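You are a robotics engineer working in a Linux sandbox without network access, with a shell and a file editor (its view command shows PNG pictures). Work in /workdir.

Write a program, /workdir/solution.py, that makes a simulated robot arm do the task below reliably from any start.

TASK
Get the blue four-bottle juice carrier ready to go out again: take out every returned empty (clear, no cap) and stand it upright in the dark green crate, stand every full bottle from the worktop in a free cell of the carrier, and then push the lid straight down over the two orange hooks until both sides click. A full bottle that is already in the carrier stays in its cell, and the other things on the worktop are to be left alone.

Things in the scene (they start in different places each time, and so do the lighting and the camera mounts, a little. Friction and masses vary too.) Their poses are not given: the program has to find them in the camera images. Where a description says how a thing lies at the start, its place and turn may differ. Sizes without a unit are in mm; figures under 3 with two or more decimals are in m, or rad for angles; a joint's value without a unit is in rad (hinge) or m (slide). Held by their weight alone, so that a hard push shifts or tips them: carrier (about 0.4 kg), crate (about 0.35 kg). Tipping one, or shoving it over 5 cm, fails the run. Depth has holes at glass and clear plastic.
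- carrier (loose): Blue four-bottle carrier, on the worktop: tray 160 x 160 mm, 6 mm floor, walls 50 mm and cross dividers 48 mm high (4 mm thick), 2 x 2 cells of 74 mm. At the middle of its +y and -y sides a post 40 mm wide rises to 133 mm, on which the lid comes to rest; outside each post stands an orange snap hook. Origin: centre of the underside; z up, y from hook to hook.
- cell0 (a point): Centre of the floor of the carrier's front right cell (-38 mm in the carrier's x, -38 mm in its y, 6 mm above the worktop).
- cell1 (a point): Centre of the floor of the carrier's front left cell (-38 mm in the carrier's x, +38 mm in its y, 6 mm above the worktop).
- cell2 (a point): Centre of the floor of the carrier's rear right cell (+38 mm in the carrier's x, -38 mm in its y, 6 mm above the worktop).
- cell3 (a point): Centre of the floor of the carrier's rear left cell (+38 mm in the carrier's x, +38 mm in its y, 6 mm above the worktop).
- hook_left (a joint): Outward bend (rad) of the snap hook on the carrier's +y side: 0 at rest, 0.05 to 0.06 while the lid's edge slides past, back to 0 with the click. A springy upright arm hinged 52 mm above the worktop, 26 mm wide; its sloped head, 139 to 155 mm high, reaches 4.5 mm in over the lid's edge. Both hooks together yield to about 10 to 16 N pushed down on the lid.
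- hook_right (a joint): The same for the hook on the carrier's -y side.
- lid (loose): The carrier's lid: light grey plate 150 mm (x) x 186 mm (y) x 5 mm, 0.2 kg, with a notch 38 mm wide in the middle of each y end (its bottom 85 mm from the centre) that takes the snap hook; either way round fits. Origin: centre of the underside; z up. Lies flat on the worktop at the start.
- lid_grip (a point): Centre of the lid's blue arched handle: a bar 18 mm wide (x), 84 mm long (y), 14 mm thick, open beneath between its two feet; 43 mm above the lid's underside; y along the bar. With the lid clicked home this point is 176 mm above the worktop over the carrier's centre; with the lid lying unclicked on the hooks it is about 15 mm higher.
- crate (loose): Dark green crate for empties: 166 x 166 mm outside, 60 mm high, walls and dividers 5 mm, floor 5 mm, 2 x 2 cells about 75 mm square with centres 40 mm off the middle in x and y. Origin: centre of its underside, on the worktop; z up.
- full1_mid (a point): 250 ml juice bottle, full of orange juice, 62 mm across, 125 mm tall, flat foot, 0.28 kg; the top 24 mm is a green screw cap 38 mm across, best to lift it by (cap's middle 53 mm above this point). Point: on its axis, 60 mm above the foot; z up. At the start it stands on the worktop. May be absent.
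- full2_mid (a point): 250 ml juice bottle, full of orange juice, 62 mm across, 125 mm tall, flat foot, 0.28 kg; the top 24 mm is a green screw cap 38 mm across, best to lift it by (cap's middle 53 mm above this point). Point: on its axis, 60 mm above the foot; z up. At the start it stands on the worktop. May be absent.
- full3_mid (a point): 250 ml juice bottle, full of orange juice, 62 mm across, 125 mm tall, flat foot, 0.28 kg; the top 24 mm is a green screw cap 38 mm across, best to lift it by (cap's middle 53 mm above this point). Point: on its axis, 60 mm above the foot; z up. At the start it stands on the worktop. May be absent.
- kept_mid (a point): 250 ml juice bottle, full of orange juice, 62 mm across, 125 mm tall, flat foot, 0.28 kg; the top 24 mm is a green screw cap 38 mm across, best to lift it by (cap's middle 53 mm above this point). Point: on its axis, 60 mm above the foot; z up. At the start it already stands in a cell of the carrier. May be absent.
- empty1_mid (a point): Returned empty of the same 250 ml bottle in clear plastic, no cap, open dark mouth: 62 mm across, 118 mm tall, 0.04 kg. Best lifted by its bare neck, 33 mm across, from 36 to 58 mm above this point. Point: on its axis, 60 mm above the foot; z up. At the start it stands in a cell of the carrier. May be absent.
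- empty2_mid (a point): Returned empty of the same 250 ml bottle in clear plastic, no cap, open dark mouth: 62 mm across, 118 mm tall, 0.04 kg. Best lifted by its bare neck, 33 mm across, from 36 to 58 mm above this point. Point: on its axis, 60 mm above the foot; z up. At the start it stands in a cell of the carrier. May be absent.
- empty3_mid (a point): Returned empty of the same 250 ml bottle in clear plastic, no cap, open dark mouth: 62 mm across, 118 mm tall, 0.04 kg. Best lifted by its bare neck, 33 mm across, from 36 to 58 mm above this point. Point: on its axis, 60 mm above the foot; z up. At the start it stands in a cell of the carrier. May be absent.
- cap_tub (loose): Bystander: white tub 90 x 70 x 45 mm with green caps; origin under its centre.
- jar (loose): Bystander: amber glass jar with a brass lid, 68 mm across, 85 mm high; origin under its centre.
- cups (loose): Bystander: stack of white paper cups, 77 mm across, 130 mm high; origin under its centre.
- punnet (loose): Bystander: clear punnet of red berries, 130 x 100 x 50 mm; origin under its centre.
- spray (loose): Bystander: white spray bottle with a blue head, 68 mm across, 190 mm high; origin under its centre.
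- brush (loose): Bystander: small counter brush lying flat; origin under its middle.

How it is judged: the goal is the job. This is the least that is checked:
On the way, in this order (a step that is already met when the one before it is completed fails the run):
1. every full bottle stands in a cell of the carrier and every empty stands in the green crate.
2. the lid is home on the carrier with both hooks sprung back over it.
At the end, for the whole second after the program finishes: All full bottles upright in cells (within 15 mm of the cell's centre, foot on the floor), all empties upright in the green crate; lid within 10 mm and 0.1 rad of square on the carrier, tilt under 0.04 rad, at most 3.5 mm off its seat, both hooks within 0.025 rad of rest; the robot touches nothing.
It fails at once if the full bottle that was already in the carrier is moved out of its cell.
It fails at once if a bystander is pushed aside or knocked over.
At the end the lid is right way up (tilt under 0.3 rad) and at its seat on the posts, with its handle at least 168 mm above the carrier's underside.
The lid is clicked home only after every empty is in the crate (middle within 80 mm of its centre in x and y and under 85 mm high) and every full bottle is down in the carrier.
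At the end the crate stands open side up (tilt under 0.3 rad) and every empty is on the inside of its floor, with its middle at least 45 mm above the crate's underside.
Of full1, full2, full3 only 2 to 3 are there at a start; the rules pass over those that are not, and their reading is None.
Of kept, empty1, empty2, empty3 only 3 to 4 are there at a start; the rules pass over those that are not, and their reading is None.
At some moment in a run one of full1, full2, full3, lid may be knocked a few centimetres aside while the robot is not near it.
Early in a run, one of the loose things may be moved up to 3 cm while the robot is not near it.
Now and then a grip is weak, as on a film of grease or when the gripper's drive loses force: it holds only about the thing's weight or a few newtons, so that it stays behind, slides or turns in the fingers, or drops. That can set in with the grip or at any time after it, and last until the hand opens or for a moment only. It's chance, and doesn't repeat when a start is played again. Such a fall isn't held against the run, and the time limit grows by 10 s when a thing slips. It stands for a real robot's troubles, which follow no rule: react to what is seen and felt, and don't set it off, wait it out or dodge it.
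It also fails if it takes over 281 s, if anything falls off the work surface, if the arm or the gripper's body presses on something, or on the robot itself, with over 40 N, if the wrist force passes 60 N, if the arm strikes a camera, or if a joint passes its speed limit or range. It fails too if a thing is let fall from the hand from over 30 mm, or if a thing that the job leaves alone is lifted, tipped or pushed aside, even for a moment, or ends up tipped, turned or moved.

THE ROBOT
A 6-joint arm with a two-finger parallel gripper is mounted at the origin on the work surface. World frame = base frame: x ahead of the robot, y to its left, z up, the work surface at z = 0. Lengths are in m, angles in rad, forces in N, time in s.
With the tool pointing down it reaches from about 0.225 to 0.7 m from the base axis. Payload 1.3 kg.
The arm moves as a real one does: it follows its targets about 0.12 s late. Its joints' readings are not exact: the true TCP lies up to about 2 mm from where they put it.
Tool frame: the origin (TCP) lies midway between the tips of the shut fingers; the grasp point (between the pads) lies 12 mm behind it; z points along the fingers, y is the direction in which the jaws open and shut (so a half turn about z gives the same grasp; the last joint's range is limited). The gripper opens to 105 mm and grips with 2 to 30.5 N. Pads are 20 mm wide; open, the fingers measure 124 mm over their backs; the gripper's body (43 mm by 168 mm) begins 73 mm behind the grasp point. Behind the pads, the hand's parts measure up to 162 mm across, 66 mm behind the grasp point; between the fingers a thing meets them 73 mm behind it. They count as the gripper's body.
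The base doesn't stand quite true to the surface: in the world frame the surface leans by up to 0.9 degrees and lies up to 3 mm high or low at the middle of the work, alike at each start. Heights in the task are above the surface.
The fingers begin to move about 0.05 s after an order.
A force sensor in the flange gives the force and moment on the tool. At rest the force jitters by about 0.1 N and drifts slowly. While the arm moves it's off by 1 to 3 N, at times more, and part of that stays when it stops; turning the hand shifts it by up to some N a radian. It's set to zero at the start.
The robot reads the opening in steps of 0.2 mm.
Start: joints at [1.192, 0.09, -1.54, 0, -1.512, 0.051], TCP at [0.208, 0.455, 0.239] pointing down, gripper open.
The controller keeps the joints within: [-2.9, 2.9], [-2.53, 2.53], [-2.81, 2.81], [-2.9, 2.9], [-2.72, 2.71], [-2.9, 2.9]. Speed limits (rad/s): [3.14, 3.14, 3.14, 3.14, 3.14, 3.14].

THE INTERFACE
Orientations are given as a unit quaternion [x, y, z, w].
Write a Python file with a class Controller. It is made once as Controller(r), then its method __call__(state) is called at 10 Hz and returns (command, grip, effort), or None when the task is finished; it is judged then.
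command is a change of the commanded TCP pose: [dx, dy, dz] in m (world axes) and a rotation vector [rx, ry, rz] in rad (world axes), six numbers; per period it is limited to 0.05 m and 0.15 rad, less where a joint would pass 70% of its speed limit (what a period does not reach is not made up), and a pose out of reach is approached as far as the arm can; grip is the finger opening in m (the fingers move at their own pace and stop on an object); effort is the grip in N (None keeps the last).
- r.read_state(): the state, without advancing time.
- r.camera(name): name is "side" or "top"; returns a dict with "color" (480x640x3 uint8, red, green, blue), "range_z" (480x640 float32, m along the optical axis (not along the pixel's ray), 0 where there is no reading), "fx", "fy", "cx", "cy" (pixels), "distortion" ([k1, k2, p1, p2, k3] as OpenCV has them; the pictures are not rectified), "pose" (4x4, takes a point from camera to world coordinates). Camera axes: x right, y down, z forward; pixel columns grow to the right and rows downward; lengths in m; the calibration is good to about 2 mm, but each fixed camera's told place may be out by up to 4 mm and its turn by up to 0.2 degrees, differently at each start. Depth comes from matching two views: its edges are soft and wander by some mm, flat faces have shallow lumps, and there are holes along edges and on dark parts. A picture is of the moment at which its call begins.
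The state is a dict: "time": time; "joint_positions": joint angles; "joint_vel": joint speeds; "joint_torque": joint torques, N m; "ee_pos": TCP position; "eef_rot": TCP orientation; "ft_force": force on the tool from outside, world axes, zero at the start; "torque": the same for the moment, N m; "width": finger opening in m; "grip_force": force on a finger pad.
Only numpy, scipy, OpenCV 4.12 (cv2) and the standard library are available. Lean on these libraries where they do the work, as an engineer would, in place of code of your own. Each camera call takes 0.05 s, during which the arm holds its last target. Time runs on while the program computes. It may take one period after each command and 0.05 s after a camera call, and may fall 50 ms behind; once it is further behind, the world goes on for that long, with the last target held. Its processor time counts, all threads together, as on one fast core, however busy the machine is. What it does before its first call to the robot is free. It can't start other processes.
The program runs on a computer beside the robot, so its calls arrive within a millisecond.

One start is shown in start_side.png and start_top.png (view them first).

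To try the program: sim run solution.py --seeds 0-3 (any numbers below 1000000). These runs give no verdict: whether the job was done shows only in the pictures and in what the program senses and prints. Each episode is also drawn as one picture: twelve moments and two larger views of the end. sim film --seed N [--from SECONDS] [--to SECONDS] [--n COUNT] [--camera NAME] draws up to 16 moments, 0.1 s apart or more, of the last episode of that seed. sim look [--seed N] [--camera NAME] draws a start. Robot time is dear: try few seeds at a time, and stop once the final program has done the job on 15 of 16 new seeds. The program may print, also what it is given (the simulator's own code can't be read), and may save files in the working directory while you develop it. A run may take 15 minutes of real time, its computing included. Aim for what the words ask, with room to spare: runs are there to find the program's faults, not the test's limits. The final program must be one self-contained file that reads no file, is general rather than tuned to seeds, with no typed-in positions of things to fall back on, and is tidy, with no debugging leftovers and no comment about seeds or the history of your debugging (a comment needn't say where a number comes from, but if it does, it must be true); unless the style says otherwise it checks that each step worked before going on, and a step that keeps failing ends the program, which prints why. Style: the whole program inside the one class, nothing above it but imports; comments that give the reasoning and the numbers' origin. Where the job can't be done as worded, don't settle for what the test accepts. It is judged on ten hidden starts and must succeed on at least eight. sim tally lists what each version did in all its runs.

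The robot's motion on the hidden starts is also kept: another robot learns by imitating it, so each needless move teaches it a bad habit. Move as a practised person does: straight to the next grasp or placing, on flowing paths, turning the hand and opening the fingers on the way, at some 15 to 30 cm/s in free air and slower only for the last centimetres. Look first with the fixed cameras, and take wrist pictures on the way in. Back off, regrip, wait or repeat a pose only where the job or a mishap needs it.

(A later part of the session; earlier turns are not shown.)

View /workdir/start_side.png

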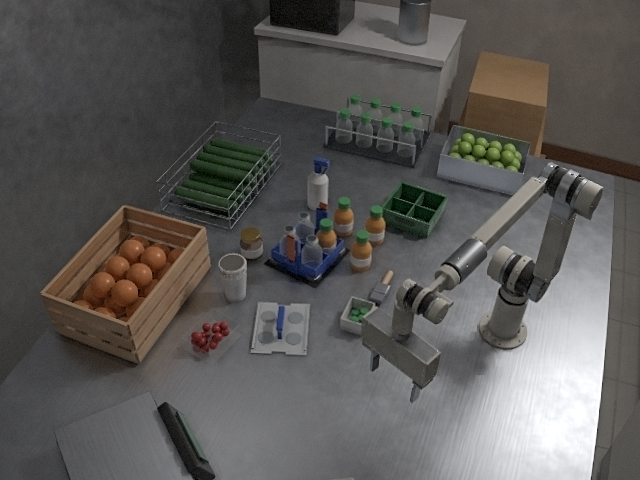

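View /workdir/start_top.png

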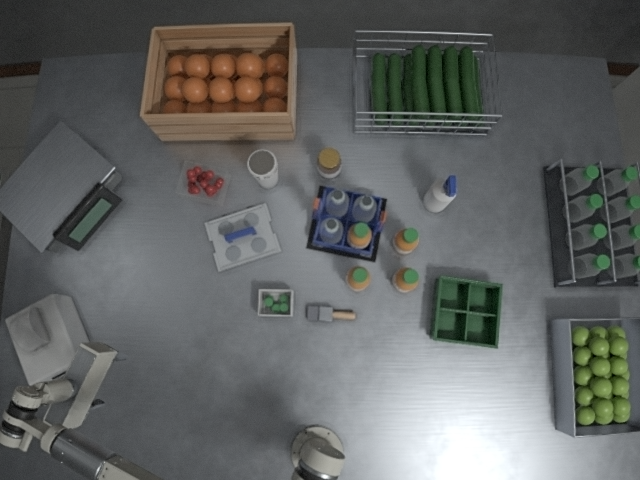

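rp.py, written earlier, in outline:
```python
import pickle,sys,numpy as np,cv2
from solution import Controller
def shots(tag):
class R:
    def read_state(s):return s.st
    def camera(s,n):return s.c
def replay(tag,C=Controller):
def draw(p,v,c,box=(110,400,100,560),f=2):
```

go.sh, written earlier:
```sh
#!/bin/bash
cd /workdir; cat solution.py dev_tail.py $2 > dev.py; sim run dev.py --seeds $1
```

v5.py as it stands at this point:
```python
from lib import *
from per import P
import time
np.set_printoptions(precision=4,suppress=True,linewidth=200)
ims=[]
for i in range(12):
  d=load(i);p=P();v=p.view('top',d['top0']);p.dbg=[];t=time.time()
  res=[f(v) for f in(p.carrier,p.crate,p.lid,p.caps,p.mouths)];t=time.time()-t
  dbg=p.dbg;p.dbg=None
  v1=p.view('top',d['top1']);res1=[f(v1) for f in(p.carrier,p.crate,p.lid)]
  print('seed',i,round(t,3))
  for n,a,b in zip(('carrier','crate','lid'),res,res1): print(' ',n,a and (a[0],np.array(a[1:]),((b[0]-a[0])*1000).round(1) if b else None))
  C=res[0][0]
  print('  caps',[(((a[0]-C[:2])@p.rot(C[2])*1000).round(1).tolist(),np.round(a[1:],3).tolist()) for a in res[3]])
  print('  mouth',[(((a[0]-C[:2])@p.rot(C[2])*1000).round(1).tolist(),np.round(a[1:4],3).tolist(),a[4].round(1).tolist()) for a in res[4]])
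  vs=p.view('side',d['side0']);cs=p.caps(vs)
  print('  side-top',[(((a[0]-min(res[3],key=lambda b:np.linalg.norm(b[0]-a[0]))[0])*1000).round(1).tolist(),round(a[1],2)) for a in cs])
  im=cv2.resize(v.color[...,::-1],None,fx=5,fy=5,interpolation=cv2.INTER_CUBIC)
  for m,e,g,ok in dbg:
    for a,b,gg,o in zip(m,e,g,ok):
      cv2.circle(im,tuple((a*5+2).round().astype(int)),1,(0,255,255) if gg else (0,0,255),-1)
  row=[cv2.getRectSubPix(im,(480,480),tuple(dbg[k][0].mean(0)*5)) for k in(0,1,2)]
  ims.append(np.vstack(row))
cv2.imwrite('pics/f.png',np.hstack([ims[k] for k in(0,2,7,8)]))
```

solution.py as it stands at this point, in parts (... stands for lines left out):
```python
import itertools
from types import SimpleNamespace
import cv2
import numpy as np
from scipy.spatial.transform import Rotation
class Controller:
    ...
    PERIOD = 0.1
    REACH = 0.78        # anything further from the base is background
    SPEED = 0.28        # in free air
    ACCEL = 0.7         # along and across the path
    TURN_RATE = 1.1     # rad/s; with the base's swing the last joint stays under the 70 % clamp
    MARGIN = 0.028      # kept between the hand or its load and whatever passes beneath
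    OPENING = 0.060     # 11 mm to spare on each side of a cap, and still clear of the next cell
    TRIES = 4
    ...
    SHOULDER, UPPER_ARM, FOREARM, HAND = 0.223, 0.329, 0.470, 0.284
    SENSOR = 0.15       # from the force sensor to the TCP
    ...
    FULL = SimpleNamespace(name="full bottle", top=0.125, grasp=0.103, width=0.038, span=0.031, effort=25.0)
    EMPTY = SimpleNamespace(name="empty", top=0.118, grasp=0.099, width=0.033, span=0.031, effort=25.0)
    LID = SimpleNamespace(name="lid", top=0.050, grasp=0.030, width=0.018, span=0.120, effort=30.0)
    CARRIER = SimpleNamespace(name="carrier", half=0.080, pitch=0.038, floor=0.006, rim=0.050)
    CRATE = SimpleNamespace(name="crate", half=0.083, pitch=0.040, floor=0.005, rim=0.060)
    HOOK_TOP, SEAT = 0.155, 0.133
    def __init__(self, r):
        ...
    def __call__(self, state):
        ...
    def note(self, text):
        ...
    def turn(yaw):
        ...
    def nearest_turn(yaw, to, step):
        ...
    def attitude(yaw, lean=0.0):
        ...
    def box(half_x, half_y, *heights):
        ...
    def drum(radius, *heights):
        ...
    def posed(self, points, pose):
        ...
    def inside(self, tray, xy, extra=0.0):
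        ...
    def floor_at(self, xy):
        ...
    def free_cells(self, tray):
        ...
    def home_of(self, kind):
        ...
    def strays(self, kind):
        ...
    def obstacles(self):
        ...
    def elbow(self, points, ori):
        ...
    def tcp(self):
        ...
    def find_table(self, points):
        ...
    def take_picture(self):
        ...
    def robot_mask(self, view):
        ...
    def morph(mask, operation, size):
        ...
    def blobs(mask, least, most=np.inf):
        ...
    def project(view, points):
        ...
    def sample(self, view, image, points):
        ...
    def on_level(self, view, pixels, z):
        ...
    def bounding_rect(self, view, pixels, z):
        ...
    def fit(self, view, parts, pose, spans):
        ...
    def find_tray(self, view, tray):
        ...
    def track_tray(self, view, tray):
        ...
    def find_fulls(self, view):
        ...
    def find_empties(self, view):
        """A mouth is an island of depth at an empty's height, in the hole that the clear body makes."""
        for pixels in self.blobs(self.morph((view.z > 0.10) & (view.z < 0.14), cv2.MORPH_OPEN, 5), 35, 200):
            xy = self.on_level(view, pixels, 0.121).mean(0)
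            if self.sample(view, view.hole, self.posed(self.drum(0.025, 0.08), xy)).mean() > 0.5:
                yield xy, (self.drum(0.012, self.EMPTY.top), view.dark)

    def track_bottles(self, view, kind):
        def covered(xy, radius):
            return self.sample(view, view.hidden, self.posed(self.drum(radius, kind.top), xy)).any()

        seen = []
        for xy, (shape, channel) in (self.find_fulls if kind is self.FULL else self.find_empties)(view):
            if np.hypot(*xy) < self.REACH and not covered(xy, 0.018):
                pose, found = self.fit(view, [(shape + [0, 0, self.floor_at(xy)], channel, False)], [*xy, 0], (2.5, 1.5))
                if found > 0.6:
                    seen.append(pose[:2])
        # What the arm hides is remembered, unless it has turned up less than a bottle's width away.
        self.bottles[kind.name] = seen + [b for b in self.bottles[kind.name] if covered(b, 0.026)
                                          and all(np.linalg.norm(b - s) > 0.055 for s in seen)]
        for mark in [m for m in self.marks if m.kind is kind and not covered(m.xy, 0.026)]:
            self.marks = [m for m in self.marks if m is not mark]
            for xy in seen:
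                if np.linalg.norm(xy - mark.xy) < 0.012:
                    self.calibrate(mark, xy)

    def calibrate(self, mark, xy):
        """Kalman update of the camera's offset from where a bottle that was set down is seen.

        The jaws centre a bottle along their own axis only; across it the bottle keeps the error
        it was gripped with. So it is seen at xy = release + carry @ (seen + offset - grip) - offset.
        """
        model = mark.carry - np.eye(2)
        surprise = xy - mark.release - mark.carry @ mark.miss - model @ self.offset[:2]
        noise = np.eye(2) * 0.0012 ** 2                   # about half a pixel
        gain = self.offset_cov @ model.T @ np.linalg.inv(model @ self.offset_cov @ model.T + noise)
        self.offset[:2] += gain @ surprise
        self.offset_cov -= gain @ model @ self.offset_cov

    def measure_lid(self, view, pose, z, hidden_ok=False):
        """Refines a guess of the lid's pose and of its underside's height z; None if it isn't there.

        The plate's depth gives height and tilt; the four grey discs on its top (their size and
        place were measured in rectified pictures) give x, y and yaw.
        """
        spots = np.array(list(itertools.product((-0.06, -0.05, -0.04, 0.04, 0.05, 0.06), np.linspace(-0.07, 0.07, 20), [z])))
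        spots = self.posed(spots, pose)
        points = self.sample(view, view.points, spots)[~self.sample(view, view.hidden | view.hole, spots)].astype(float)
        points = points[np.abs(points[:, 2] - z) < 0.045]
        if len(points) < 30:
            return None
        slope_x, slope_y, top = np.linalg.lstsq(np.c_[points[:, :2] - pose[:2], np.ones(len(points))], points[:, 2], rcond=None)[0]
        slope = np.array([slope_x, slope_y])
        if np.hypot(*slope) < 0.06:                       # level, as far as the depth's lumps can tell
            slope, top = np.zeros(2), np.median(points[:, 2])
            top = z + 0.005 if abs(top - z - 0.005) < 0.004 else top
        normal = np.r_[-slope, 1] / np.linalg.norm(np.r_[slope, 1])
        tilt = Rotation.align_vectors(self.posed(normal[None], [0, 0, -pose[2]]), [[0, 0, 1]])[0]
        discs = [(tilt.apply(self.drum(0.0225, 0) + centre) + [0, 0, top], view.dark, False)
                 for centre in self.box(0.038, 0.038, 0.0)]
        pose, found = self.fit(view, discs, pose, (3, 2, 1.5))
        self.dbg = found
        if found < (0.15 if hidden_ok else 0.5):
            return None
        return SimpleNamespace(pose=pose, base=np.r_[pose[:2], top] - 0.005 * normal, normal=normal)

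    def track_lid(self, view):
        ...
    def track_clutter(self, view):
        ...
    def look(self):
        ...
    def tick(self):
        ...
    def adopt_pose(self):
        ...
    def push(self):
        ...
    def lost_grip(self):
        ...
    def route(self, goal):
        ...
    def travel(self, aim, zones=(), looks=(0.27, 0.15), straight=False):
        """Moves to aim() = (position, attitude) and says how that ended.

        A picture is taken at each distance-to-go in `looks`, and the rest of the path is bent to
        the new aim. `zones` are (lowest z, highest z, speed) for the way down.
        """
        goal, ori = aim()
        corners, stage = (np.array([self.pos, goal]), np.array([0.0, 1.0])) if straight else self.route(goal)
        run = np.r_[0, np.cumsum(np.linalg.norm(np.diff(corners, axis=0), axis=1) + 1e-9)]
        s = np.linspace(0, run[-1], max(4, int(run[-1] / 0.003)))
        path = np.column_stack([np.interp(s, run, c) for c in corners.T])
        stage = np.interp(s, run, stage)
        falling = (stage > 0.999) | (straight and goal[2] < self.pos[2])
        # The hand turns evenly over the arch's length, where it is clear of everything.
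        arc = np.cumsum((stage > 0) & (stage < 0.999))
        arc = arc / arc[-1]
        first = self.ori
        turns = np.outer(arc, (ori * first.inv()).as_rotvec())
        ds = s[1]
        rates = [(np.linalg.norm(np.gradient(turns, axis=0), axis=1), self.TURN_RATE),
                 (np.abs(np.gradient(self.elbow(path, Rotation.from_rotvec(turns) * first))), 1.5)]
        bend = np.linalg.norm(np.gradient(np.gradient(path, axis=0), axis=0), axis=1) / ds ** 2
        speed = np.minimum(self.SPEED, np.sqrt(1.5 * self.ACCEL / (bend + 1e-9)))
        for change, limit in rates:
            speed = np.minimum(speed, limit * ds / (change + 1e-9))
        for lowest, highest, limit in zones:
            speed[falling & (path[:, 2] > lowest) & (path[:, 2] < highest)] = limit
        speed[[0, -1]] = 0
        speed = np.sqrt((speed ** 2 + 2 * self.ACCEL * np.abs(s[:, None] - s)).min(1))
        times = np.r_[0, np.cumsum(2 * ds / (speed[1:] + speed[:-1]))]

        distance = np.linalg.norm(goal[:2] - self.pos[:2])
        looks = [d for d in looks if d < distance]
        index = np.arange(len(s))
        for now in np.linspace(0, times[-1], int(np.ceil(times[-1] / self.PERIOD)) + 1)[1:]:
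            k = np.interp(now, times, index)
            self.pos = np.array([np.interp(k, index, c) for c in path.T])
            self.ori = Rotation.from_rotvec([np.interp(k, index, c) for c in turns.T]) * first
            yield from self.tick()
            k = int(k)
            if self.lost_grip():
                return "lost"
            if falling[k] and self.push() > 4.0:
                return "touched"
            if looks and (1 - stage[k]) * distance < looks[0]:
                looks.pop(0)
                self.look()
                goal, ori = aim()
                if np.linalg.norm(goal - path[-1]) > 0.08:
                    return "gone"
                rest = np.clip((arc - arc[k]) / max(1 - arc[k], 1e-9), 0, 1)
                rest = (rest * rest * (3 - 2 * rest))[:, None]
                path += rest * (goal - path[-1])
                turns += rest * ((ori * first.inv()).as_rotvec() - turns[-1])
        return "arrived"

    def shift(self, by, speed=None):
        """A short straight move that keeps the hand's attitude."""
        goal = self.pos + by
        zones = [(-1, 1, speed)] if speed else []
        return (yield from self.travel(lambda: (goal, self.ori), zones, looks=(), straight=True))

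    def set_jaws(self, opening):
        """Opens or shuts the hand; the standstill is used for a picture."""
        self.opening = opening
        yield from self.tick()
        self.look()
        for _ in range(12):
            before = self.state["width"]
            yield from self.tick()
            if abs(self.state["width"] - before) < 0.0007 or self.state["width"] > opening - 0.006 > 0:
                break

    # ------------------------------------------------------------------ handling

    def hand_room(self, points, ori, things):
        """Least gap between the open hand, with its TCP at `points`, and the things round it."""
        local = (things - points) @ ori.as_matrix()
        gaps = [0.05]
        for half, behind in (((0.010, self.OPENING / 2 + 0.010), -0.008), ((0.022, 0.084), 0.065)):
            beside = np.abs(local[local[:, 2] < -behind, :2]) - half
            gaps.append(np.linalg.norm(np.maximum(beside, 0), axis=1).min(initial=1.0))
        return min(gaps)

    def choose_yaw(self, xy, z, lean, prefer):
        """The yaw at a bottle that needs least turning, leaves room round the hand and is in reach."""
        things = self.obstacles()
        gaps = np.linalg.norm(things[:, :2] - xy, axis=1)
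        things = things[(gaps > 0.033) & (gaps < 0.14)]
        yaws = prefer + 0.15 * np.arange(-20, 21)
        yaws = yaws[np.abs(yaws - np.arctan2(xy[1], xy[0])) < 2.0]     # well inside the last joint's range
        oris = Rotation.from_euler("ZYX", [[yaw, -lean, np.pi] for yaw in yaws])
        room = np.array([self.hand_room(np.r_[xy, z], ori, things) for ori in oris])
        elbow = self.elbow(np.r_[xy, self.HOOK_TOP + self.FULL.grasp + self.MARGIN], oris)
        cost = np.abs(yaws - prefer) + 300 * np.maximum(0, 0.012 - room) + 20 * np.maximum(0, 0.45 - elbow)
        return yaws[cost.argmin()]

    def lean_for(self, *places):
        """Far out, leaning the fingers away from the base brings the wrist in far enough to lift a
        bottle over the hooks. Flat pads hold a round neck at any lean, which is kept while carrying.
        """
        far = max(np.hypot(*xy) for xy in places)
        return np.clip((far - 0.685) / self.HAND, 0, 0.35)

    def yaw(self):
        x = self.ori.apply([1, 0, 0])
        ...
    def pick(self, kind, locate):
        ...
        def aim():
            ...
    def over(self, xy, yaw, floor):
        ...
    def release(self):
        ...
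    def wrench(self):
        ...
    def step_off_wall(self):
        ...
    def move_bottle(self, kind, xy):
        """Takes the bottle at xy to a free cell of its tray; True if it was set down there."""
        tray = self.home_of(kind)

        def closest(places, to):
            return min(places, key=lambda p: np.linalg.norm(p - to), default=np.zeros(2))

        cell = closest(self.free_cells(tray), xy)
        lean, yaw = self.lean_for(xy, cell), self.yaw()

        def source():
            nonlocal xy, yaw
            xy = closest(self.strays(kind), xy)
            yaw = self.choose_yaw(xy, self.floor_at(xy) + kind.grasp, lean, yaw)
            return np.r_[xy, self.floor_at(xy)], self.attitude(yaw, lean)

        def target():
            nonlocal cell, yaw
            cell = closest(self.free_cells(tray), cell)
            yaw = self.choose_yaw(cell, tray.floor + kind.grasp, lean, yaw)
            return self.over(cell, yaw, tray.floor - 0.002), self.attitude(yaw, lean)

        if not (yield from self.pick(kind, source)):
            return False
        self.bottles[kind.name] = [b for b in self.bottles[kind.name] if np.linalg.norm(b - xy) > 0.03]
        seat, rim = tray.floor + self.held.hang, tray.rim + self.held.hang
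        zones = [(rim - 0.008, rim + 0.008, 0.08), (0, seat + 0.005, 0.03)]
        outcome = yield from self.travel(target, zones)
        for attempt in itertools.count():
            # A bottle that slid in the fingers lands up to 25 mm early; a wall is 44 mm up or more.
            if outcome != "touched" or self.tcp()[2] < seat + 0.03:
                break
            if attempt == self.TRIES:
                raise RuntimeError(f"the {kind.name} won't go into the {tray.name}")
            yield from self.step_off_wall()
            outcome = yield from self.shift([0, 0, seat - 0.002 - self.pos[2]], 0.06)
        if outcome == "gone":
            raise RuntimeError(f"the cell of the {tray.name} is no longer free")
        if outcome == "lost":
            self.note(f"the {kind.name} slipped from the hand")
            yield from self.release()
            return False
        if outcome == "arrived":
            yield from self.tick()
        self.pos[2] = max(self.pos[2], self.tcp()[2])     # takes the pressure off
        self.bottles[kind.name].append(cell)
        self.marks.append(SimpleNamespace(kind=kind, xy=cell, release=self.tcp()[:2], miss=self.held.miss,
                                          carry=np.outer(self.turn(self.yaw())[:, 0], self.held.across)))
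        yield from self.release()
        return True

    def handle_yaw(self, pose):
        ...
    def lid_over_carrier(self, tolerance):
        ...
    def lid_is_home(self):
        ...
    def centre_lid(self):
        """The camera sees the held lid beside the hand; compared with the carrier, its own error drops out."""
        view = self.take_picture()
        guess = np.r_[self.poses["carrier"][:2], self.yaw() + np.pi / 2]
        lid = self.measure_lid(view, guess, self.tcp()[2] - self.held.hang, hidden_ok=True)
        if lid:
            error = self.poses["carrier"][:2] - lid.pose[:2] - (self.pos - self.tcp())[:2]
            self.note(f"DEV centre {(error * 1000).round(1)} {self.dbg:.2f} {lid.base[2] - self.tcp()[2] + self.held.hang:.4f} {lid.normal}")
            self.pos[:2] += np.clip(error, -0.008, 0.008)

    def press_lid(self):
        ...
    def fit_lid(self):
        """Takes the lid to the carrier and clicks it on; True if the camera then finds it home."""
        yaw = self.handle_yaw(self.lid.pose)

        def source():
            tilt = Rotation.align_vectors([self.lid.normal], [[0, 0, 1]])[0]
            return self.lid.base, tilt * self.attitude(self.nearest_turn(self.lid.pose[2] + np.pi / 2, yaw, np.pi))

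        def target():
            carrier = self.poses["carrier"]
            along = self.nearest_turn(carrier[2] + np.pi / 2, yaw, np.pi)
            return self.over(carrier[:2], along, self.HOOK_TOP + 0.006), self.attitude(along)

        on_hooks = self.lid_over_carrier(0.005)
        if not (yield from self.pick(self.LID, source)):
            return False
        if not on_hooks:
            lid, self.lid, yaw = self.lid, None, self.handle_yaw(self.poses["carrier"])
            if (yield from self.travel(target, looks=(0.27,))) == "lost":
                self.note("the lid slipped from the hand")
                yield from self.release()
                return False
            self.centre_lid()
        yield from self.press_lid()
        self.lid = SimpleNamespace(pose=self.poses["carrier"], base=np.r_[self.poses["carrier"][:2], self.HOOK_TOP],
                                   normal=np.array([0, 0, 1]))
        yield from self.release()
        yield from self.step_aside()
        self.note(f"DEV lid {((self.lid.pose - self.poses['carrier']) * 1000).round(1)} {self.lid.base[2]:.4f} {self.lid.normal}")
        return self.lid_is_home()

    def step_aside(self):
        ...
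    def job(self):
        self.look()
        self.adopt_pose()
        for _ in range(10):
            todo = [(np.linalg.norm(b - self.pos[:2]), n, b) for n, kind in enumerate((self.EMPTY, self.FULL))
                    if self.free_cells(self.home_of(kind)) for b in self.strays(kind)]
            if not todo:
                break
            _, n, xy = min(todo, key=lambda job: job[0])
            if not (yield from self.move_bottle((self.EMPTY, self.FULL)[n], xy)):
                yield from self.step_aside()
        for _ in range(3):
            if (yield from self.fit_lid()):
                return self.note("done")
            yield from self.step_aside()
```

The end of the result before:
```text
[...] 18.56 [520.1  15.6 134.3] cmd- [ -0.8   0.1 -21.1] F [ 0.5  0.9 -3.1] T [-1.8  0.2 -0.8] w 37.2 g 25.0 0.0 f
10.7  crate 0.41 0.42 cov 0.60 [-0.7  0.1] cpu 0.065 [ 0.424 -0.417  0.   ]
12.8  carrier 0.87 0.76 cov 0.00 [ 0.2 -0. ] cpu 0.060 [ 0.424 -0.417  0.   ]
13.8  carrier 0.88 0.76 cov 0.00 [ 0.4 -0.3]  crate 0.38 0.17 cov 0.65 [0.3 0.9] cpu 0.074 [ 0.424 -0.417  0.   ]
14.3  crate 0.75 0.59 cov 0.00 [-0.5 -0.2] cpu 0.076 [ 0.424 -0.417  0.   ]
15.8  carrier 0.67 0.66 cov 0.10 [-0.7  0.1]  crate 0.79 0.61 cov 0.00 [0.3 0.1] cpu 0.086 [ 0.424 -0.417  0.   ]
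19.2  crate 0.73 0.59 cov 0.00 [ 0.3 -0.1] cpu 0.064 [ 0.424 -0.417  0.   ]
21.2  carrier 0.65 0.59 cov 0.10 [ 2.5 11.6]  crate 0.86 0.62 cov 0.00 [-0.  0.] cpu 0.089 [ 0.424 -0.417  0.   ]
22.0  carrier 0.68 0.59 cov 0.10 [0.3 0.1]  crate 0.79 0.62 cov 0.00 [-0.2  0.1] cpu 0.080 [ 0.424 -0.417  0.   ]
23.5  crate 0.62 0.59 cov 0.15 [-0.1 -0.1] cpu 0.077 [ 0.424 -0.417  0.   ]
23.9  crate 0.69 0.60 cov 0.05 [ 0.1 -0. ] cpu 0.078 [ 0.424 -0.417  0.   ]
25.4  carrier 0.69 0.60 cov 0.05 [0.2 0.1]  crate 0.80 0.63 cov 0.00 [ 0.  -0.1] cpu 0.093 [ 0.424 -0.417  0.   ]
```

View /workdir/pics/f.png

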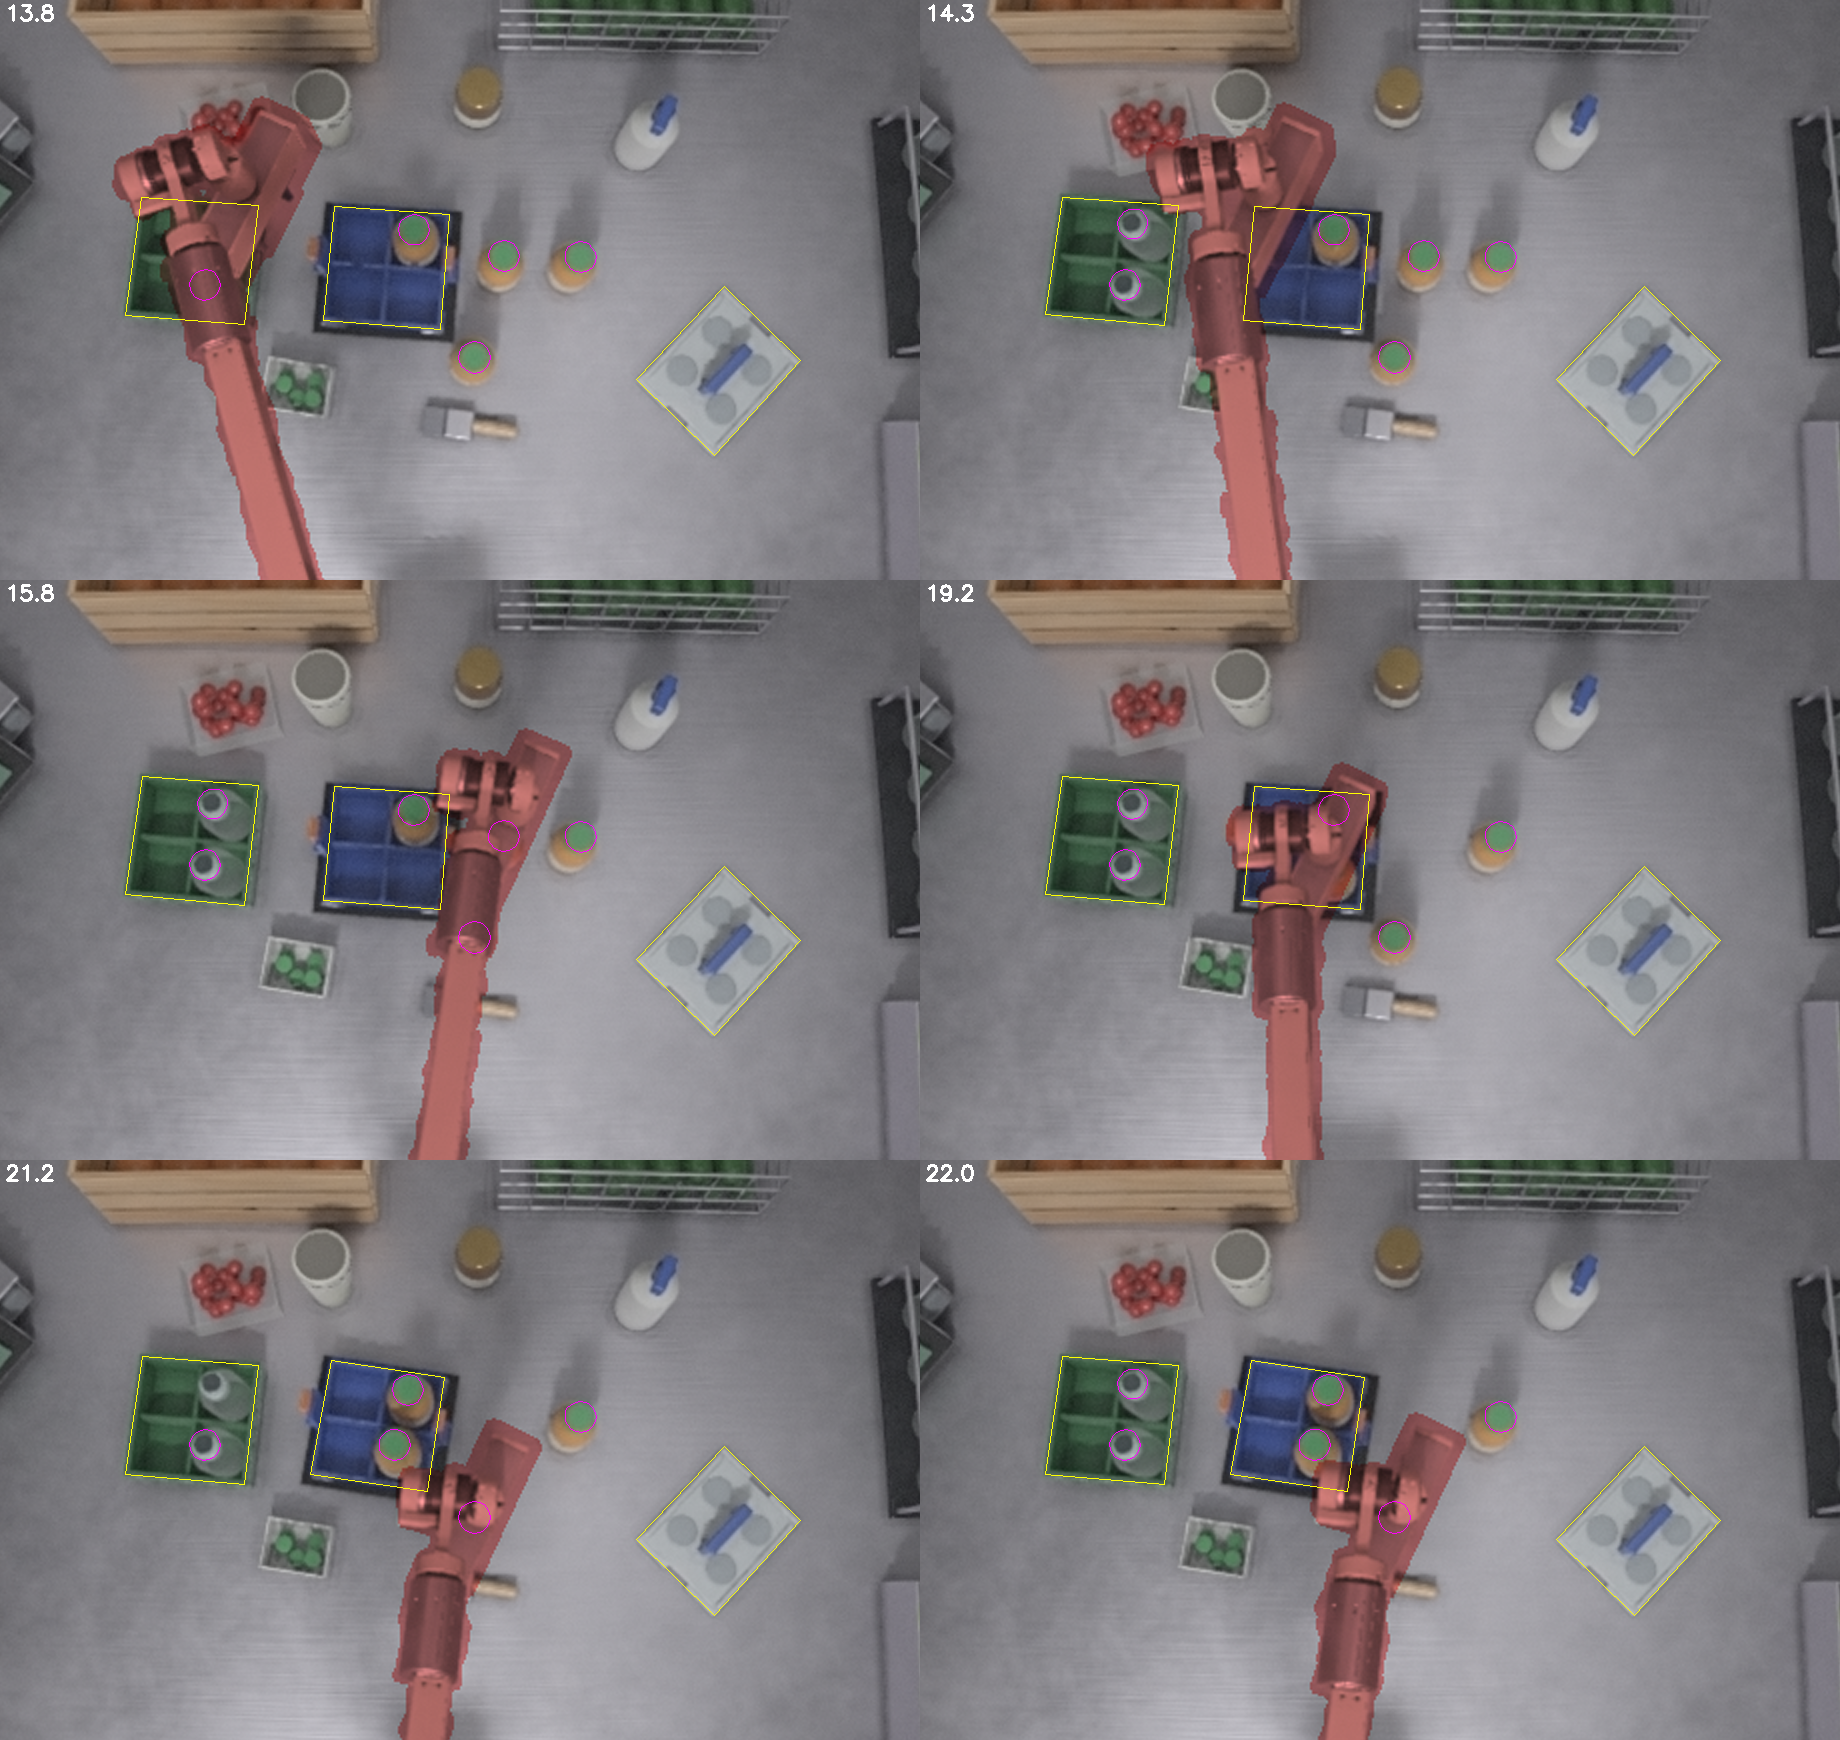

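```bash
cd /workdir; cat > t2.py <<'E'
from rp import *
ims=[]
for tag in sys.argv[1:]:
  L=[]
  for p,st,c in replay(tag):
    v=p.look()
    if p.held and p.held.kind is p.LID and np.linalg.norm(p.tcp()[:2]-p.poses['carrier'][:2])<.3:
        u,w=p.project(v,(p.tcp()-[0,0,.03])[None])[0].astype(int);im=c['color'][...,::-1].copy();im[v.hidden]=im[v.hidden]*[.8,.8,1]
        L.append(cv2.resize(im[w-70:w+70,u-70:u+70],None,fx=3.4,fy=3.4,interpolation=cv2.INTER_CUBIC))
    for px in p.blobs(p.morph((v.z > 0.10) & (v.z < 0.14), cv2.MORPH_OPEN, 5), 15, 300):
        xy=p.on_level(v,px,.121).mean(0)
        if p.inside(p.CRATE,xy) and not v.hidden[px].any():
            h=p.sample(v, v.hole, p.posed(p.drum(0.025, 0.08), xy)).mean();f=p.fit(v,[(p.drum(.012,.123),v.dark,False)],[*xy,0],(2.5,1.5))[1]
            if h<.6 or f<.75 or not 45<len(px[0])<170: print(tag,'%.1f'%st['time'],len(px[0]),h,f)
  ims.append(np.vstack([L[0],L[-1]]))
cv2.imwrite('pics/f.png',np.hstack(ims))
E
python3 t2.py 332398 360447 320802 354434
```

View /workdir/pics/f.png

```text
360447 14.3 41 0.8 1.0
360447 21.2 30 0.8 1.0
360447 28.1 45 0.95 1.0
360447 46.5 30 0.9 1.0
320802 20.3 35 0.85 0.6206896551724138
320802 36.0 28 0.65 0.9642857142857143
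320802 46.1 33 0.9 1.0
```

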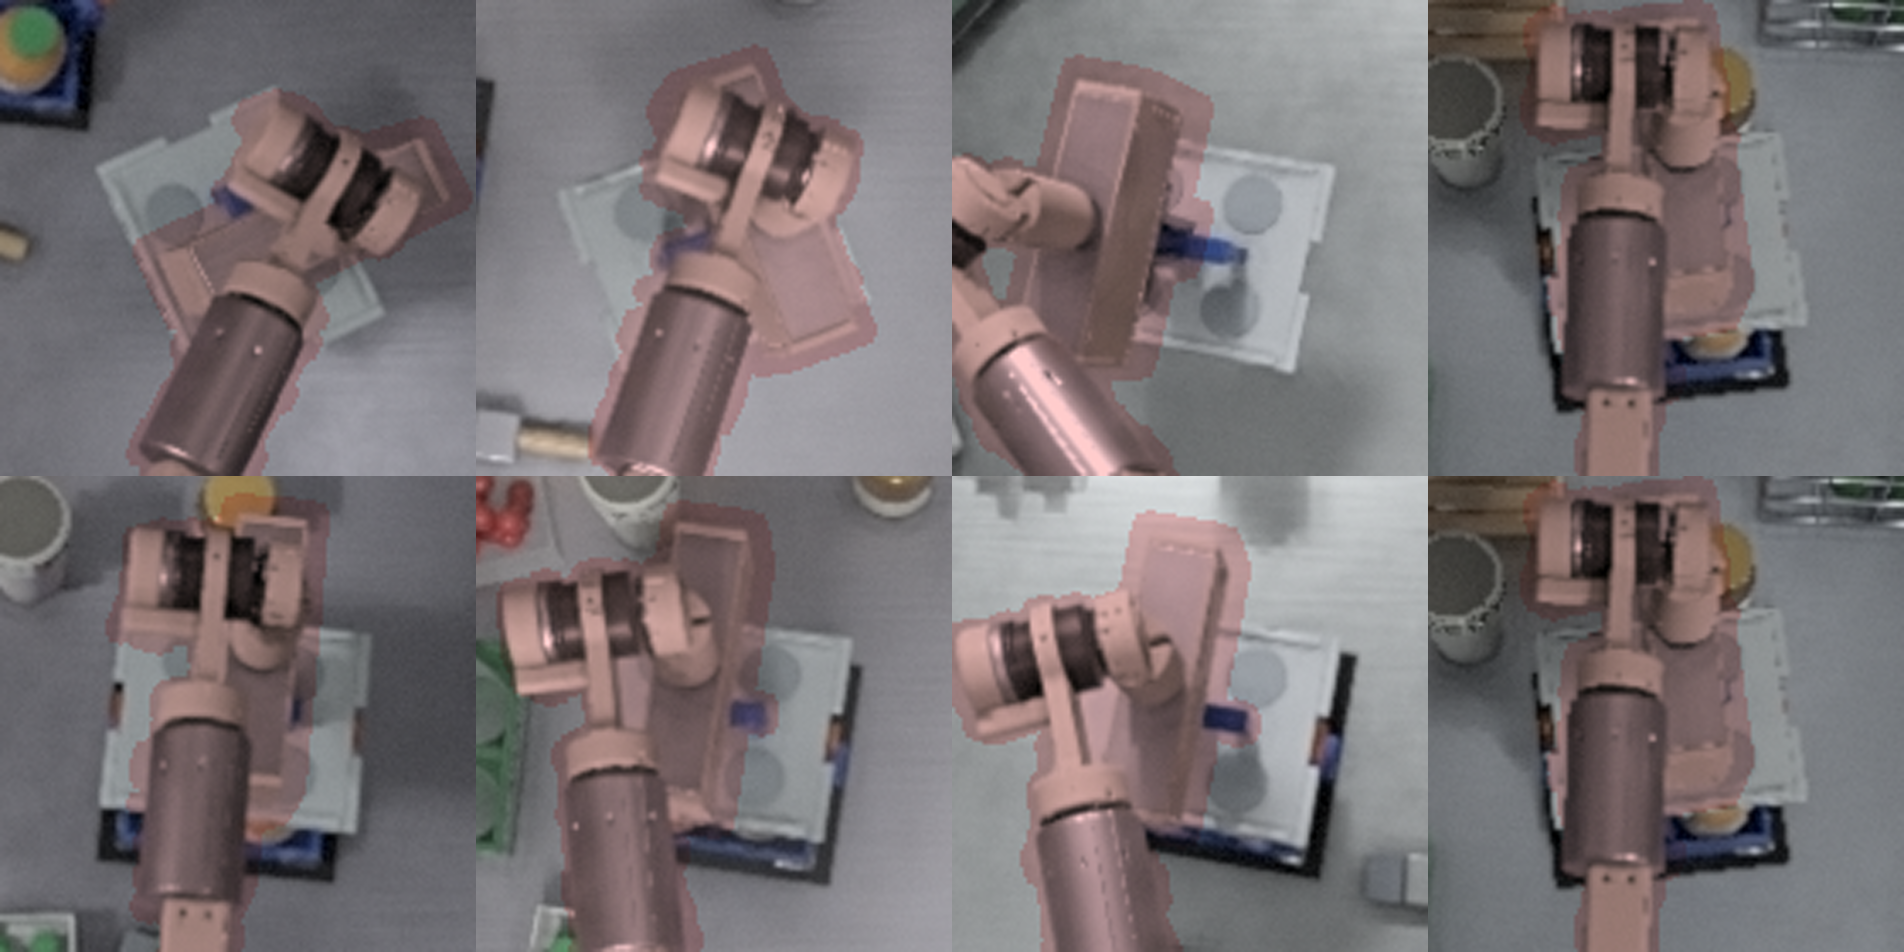

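```bash
cd /workdir; cat > ed.py <<'E'
s=open('/workdir/solution.py').read()
def rep(a,b,new):
    global s
    i=s.index(a);j=s.index(b,i) if b else len(s);s=s[:i]+new+s[j:]
def sub(a,b):
    global s
    assert s.count(a)==1,(a,s.count(a));s=s.replace(a,b)
def save(): open('/workdir/solution.py','w').write(s)
E
python3 - <<'E'
from ed import *
sub("""        for pixels in self.blobs(self.morph((view.z > 0.10) & (view.z < 0.14), cv2.MORPH_OPEN, 5), 35, 200):""",
"""        level = cv2.medianBlur(((view.z > 0.10) & (view.z < 0.14)).astype(np.uint8), 3)
        for pixels in self.blobs(self.morph(level, cv2.MORPH_OPEN, 5), 25, 220):""")
sub("""        # What the arm hides is remembered, unless it has turned up less than a bottle's width away.
        self.bottles[kind.name] = seen + [b for b in self.bottles[kind.name] if covered(b, 0.026)
                                          and all(np.linalg.norm(b - s) > 0.055 for s in seen)]
""","""        # A bottle is forgotten only if its place is seen to be bare, or if it has turned up less
        # than its own width away.
        self.bottles[kind.name] = seen + [b for b in self.bottles[kind.name] if not bare(b)
                                          and all(np.linalg.norm(b - s) > 0.055 for s in seen)]
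""")
sub("        seen = []\n","""        def bare(xy):
            heights = self.sample(view, view.z, self.posed(self.drum(0.007, kind.top), xy))
            return not covered(xy, 0.026) and np.mean(heights > kind.top - 0.012) < 0.3

        seen = []
""")
sub("def measure_lid(self, view, pose, z, hidden_ok=False):","def measure_lid(self, view, pose, z):")
sub("itertools.product((-0.06, -0.05, -0.04, 0.04, 0.05, 0.06), np.linspace(-0.07, 0.07, 20), [z])))","itertools.product((-0.06, -0.05, -0.04, 0.04, 0.05, 0.06), np.linspace(-0.08, 0.08, 30), [z])))")
sub("len(points) < 30","len(points) < 15")
sub("        if np.hypot(*slope) < 0.06:                       # level, as far as the depth's lumps can tell","        if self.held or np.hypot(*slope) < 0.06:          # level, as far as the depth's lumps can tell")
rep("        discs = [(tilt","        return SimpleNamespace(pose=pose, base",'''        parts = [(self.drum(0.0225, 0) + centre, view.dark) for centre in self.box(0.038, 0.038, 0.0)]
        if self.held:                                     # the arm hides most of the discs, not the plate's ends
            parts.append((self.box(0.075, 0.093, 0.0), -view.dark))
        pose, found = self.fit(view, [(tilt.apply(shape) + [0, 0, top], channel, False) for shape, channel in parts],
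                               pose, (3, 2, 1.5))
        self.dbg = found
        if found < (0.12 if self.held else 0.5):
            return None
''')
sub(", self.tcp()[2] - self.held.hang, hidden_ok=True)",", self.tcp()[2] - self.held.hang)")
sub('''            if falling[k] and self.push() > 4.0:''','''            if self.held and not straight and stage[k] == 0 and self.state["grip_force"] < 0.8 * self.effort:
                return "weak"
            if falling[k] and self.push() > 4.0:''')
rep('''        yield from self.tick()
        yield from self.set_jaws(0.0)''','    def over(','''        yield from self.tick()
        return (yield from self.grip(kind, seen))

    def grip(self, kind, seen):
        """Shuts the hand on the thing whose grasp the camera put at `seen`; True if the width fits."""
        yield from self.set_jaws(0.0)
        if abs(self.state["width"] - kind.width) > 0.006:
            self.note(f"the grip on the {kind.name} is {self.state['width'] * 1000:.0f} mm wide")
            yield from self.set_jaws(self.OPENING)
            return False
        self.adopt_pose()
        self.held = SimpleNamespace(kind=kind, seen=seen, miss=seen[:2] - self.pos[:2], sure=True,
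                                    across=self.turn(self.yaw())[:, 0], hang=kind.grasp + self.pos[2] - seen[2])
        return True

    def carry(self, aim, zones=(), looks=(0.27, 0.15)):
        """Travels with the load. If the grip gives way on the way up, goes back down and grips anew."""
        start, kind, seen = self.pos.copy(), self.held.kind, self.held.seen
        for _ in range(self.TRIES):
            outcome = yield from self.travel(aim, zones, looks)
            stayed = outcome == "lost" and np.linalg.norm(self.tcp() - start) < 0.04
            if outcome != "weak" and not stayed:
                break
            self.note(f"weak grip on the {kind.name} ({self.state['grip_force']:.0f} N): gripping it anew")
            self.pos[2] = self.tcp()[2] + 0.002 if self.pos[2] < self.tcp()[2] + 0.04 else self.pos[2] - 0.03
            outcome = yield from self.shift(start - self.pos)
            if outcome == "lost" and self.tcp()[2] > start[2] + 0.04:
                break
            yield from self.release()
            if np.linalg.norm(start - self.pos) > 0.001:
                yield from self.shift(start - self.pos, 0.08)
            if not (yield from self.grip(kind, seen)):
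                return "lost"
            self.held.sure = False                        # it may have been dragged by a few millimetres
        else:
            raise RuntimeError(f"the grip on the {kind.name} keeps giving way")
        if outcome == "lost":
            self.note(f"the {kind.name} slipped from the hand")
            yield from self.release()
        return outcome

''')
sub("outcome = yield from self.travel(target, zones)","outcome = yield from self.carry(target, zones)")
sub('''            self.note(f"the {kind.name} slipped from the hand")
            yield from self.release()
            return False
        if outcome == "arrived":''','''            self.held, self.opening = None, self.OPENING
            return False
        if outcome == "arrived":''')
sub('''        self.marks.append(SimpleNamespace(kind=kind, xy=cell, release=self.tcp()[:2], miss=self.held.miss,
                                          carry=np.outer(self.turn(self.yaw())[:, 0], self.held.across)))
''','''        if self.held.sure and attempt == 0:
            self.marks.append(SimpleNamespace(kind=kind, xy=cell, release=self.tcp()[:2], miss=self.held.miss,
                                              carry=np.outer(self.turn(self.yaw())[:, 0], self.held.across)))
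''')
sub('''            lid, self.lid, yaw = self.lid, None, self.handle_yaw(self.poses["carrier"])
            if (yield from self.travel(target, looks=(0.27,))) == "lost":
                self.note("the lid slipped from the hand")
                yield from self.release()
                return False''','''            self.lid, yaw = None, self.handle_yaw(self.poses["carrier"])
            if (yield from self.carry(target, looks=(0.27, 0.18))) == "lost":
                return False''')
sub("""        self.offset[:2] += gain @ surprise
        self.offset_cov -= gain @ model @ self.offset_cov
""","""        if surprise @ np.linalg.solve(spread, surprise) < 3.5 ** 2:    # else it was knocked meanwhile
            self.offset[:2] += gain @ surprise
            self.offset_cov -= gain @ model @ self.offset_cov
""")
sub("""        noise = np.eye(2) * 0.0012 ** 2                   # about half a pixel
        gain = self.offset_cov @ model.T @ np.linalg.inv(model @ self.offset_cov @ model.T + noise)
""","""        spread = model @ self.offset_cov @ model.T + np.eye(2) * 0.0013 ** 2    # half a pixel of noise
        gain = self.offset_cov @ model.T @ np.linalg.inv(spread)
""")
sub("""            if (yield from self.fit_lid()):""","""            if self.lid and (yield from self.fit_lid()):""")
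save()
E
cat >> dev_tail.py <<'E'
    def tick(s):
        yield from super().tick()
        weak=s.held is not None and s.state['grip_force']<.8*s.effort and s.opening==0
        if weak and not getattr(s,'wk',0): s.note(f"DEV weak {s.held.kind.name} {s.state['grip_force']:.1f} at {s.tcp().round(3)}")
        s.wk=weak
E
./go.sh 12-17
```

```text
seed 12: ran (55.08 s, 0.72 s of it while the program computed)
  peaks (forces smoothed over 0.04 s; joint_speed as a share of its limit): {'wrist_N': 21.76, 'joint_speed': 0.27}
  printed:
    16.6 s: DEV full bottle moved 74 tcp dist 0.24
    19.4 s: DEV crate moved [ -0.9  -6.2 -10.3] tcp dist 0.22
    22.5 s: DEV crate moved [ 0.7  6.2 13.2] tcp dist 0.16
    24.3 s: DEV weak full bottle 12.2 at [ 0.504 -0.15   0.102]
    24.3 s: weak grip on the full bottle (12 N): gripping it anew
    30.9 s: DEV weak empty 7.4 at [0.653 0.099 0.104]
    30.9 s: weak grip on the empty (7 N): gripping it anew
    49.3 s: DEV centre [ 1.2 -0.5] 0.31 -0.0000 [-0. -0.  1.]
    50.8 s: DEV pressed 0.1329
    53.1 s: DEV lid [ 2.8  1.5 -3.1] 0.1322 [-0. -0.  1.]
    53.1 s: done
    tag 343082 looks 42 cpu max 0.120 sd [1.1 1.3] f [ 0.2 -2.6]->[-0.6  0.2]; e [-0.3  3.2]->[-0.2 -0.8]; f [-0.3  0.3]->[-0.2 -0.7]
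seed 13: ran (47.97 s, 0.57 s of it while the program computed)
  peaks (forces smoothed over 0.04 s; joint_speed as a share of its limit): {'wrist_N': 6.39, 'joint_speed': 0.29}
  printed:
    34.1 s: the grip on the lid is 4 mm wide
    36.3 s: DEV carrier moved [12.7 -2.6 -1.3] tcp dist 0.24
    36.3 s: DEV full bottle moved 14 tcp dist 0.25
    36.3 s: DEV full bottle moved 13 tcp dist 0.30
    36.3 s: DEV full bottle moved 14 tcp dist 0.19
    39.0 s: the grip on the lid is 4 mm wide
    43.9 s: the grip on the lid is 4 mm wide
    tag 356727 looks 34 cpu max 0.114 sd [1.4 2.5] e [2.4 0.1]->[-1.1  0.5]; f [-0.7  0.4]->[-0.5  0.2]; e [ 1.7 -0.1]->[-0.8  0.4]; f [-0.2 -0. ]->[-0.8  0.1]; e [ 1.2 -0.8]->[-0.8  0.3]
seed 14: ran (58.28 s, 0.73 s of it while the program computed)
  peaks (forces smoothed over 0.04 s; joint_speed as a share of its limit): {'wrist_N': 23.89, 'joint_speed': 0.29}
  printed:
    9.9 s: DEV empty moved 4 tcp dist 0.33
    10.3 s: DEV weak empty 14.7 at [0.599 0.138 0.104]
    10.3 s: weak grip on the empty (15 N): gripping it anew
    52.6 s: DEV centre [-1.5 -4.6] 0.28 -0.0000 [-0. -0.  1.]
    54.1 s: DEV pressed 0.1330
    56.3 s: DEV lid [ -3.1   1.2 -15. ] 0.1333 [-0. -0.  1.]
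    56.3 s: done
    tag 353880 looks 46 cpu max 0.134 sd [1.  2.7] e [-4.   1.2]->[ 3.2 -1.5]; e [-1.6 -0.4]->[ 4.1 -1.1]; f [ 0.8 -1.5]->[ 3.9 -1.2]; f [-0.8 -0.5]->[ 4.1 -1.1]; f [-1.2  0.4]->[ 4.5 -1. ]
seed 15: ran (41.93 s, 0.53 s of it while the program computed)
  peaks (forces smoothed over 0.04 s; joint_speed as a share of its limit): {'wrist_N': 7.73, 'joint_speed': 0.43}
  printed:
    24.5 s: DEV centre [0.1 2.4] 0.13 0.0000 [-0. -0.  1.]
    27.3 s: DEV pressed 0.0959
    29.5 s: DEV carrier moved [  89.8  -32.9 -778.2] tcp dist 0.22
    29.5 s: DEV full bottle moved 34 tcp dist 0.25
    29.5 s: DEV lid [-89.8  32.9 778.2] 0.1550 [0 0 1]
    34.1 s: the grip on the lid is 0 mm wide
    38.3 s: the grip on the lid is 0 mm wide
    tag 328734 looks 31 cpu max 0.097 sd [1.4 2.7] e [-1.8  1.4]->[ 1.6 -0.7]; e [-0.4 -0.4]->[ 1.8 -0.8]; e [-0.8 -1. ]->[ 1.9 -0.9]
seed 16: ran (51.32 s, 0.62 s of it while the program computed)
  peaks (forces smoothed over 0.04 s; joint_speed as a share of its limit): {'wrist_N': 26.39, 'joint_speed': 0.47}
  printed:
    3.1 s: DEV full bottle moved 30 tcp dist 0.26
    15.6 s: DEV weak empty 14.9 at [0.59  0.065 0.105]
    15.6 s: weak grip on the empty (15 N): gripping it anew
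    18.9 s: DEV crate moved [  0.4  -5.4 -10.1] tcp dist 0.19
    23.4 s: DEV crate moved [-0.4  5.1 11.4] tcp dist 0.32
    41.4 s: DEV crate moved [ 0.3 -2.3 -0.4] tcp dist 0.65
    44.8 s: DEV crate moved [ 0.5 -4.4  2.4] tcp dist 0.68
    45.7 s: DEV centre [ 0.6 -0. ] 0.35 0.0000 [-0. -0.  1.]
    47.4 s: DEV pressed 0.1322
    47.5 s: DEV crate moved [-0.5  4.5 -2.1] tcp dist 0.50
    49.4 s: DEV lid [ 2.6  1.2 -4.5] 0.1351 [-0. -0.  1.]
    49.4 s: done
    tag 334797 looks 39 cpu max 0.129 sd [0.9 0.8] e [-0.4  1. ]->[ 0.6 -0.3]; f [-0.1 -1.2]->[ 0.4 -0.2]; f [-0.2 -0.3]->[ 0.5 -0.2]; e [ 0.8 -3.7]->[1.6 2. ]; f [0.8 0.8]->[1.5 1.9]
seed 17: ran (63.96 s, 0.66 s of it while the program computed)
  peaks (forces smoothed over 0.04 s; joint_speed as a share of its limit): {'wrist_N': 25.94, 'joint_speed': 0.26}
  printed:
    8.8 s: DEV empty moved 6 tcp dist 0.19
    9.1 s: DEV weak empty 13.0 at [0.68  0.14  0.107]
    9.1 s: weak grip on the empty (13 N): gripping it anew
    10.0 s: DEV weak empty 5.9 at [0.68  0.14  0.107]
    10.0 s: weak grip on the empty (6 N): gripping it anew
    37.5 s: DEV weak lid 9.3 at [ 0.442 -0.336  0.032]
    37.5 s: weak grip on the lid (9 N): gripping it anew
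    41.2 s: DEV centre [-0.7 -1.7] 0.37 0.0000 [-0. -0.  1.]
    42.5 s: DEV pressed 0.1418
    44.6 s: DEV lid [ 2.5000e+00 -2.3000e+00 -3.1534e+03] 0.1427 [0.07108211 0.11271696 0.99108134]
    49.7 s: DEV pressed 0.1414
    51.9 s: DEV lid [ 6.1 -2.2  1.9] 0.1426 [0.06438938 0.09850669 0.99305108]
    57.0 s: DEV centre [-0.2  7.2] 0.33 0.0108 [-0. -0.  1.]
    58.5 s: DEV pressed 0.1422
    60.6 s: DEV lid [ 3.0000e+00  3.1000e+00 -3.1474e+03] 0.1422 [0.06118026 0.10282723 0.99281596]
    tag 361611 looks 50 cpu max 0.115 sd [1.5 2.5] e [-5.5  3.3]->[ 4.6 -2.1]; e [-1.5  0.2]->[ 5.3 -2.4]; f [-0.1  0.3]->[ 5.3 -2.7]; f [-0.1  0.3]->[ 5.3 -2.8]
seed 12 drawn, picture: /workdir/pics/film_27_12.png
seed 13 drawn, picture: /workdir/pics/film_27_13.png
seed 14 drawn, picture: /workdir/pics/film_27_14.png
seed 15 drawn, picture: /workdir/pics/film_27_15.png
seed 16 drawn, picture: /workdir/pics/film_27_16.png
seed 17 drawn, picture: /workdir/pics/film_27_17.png
6 run
```

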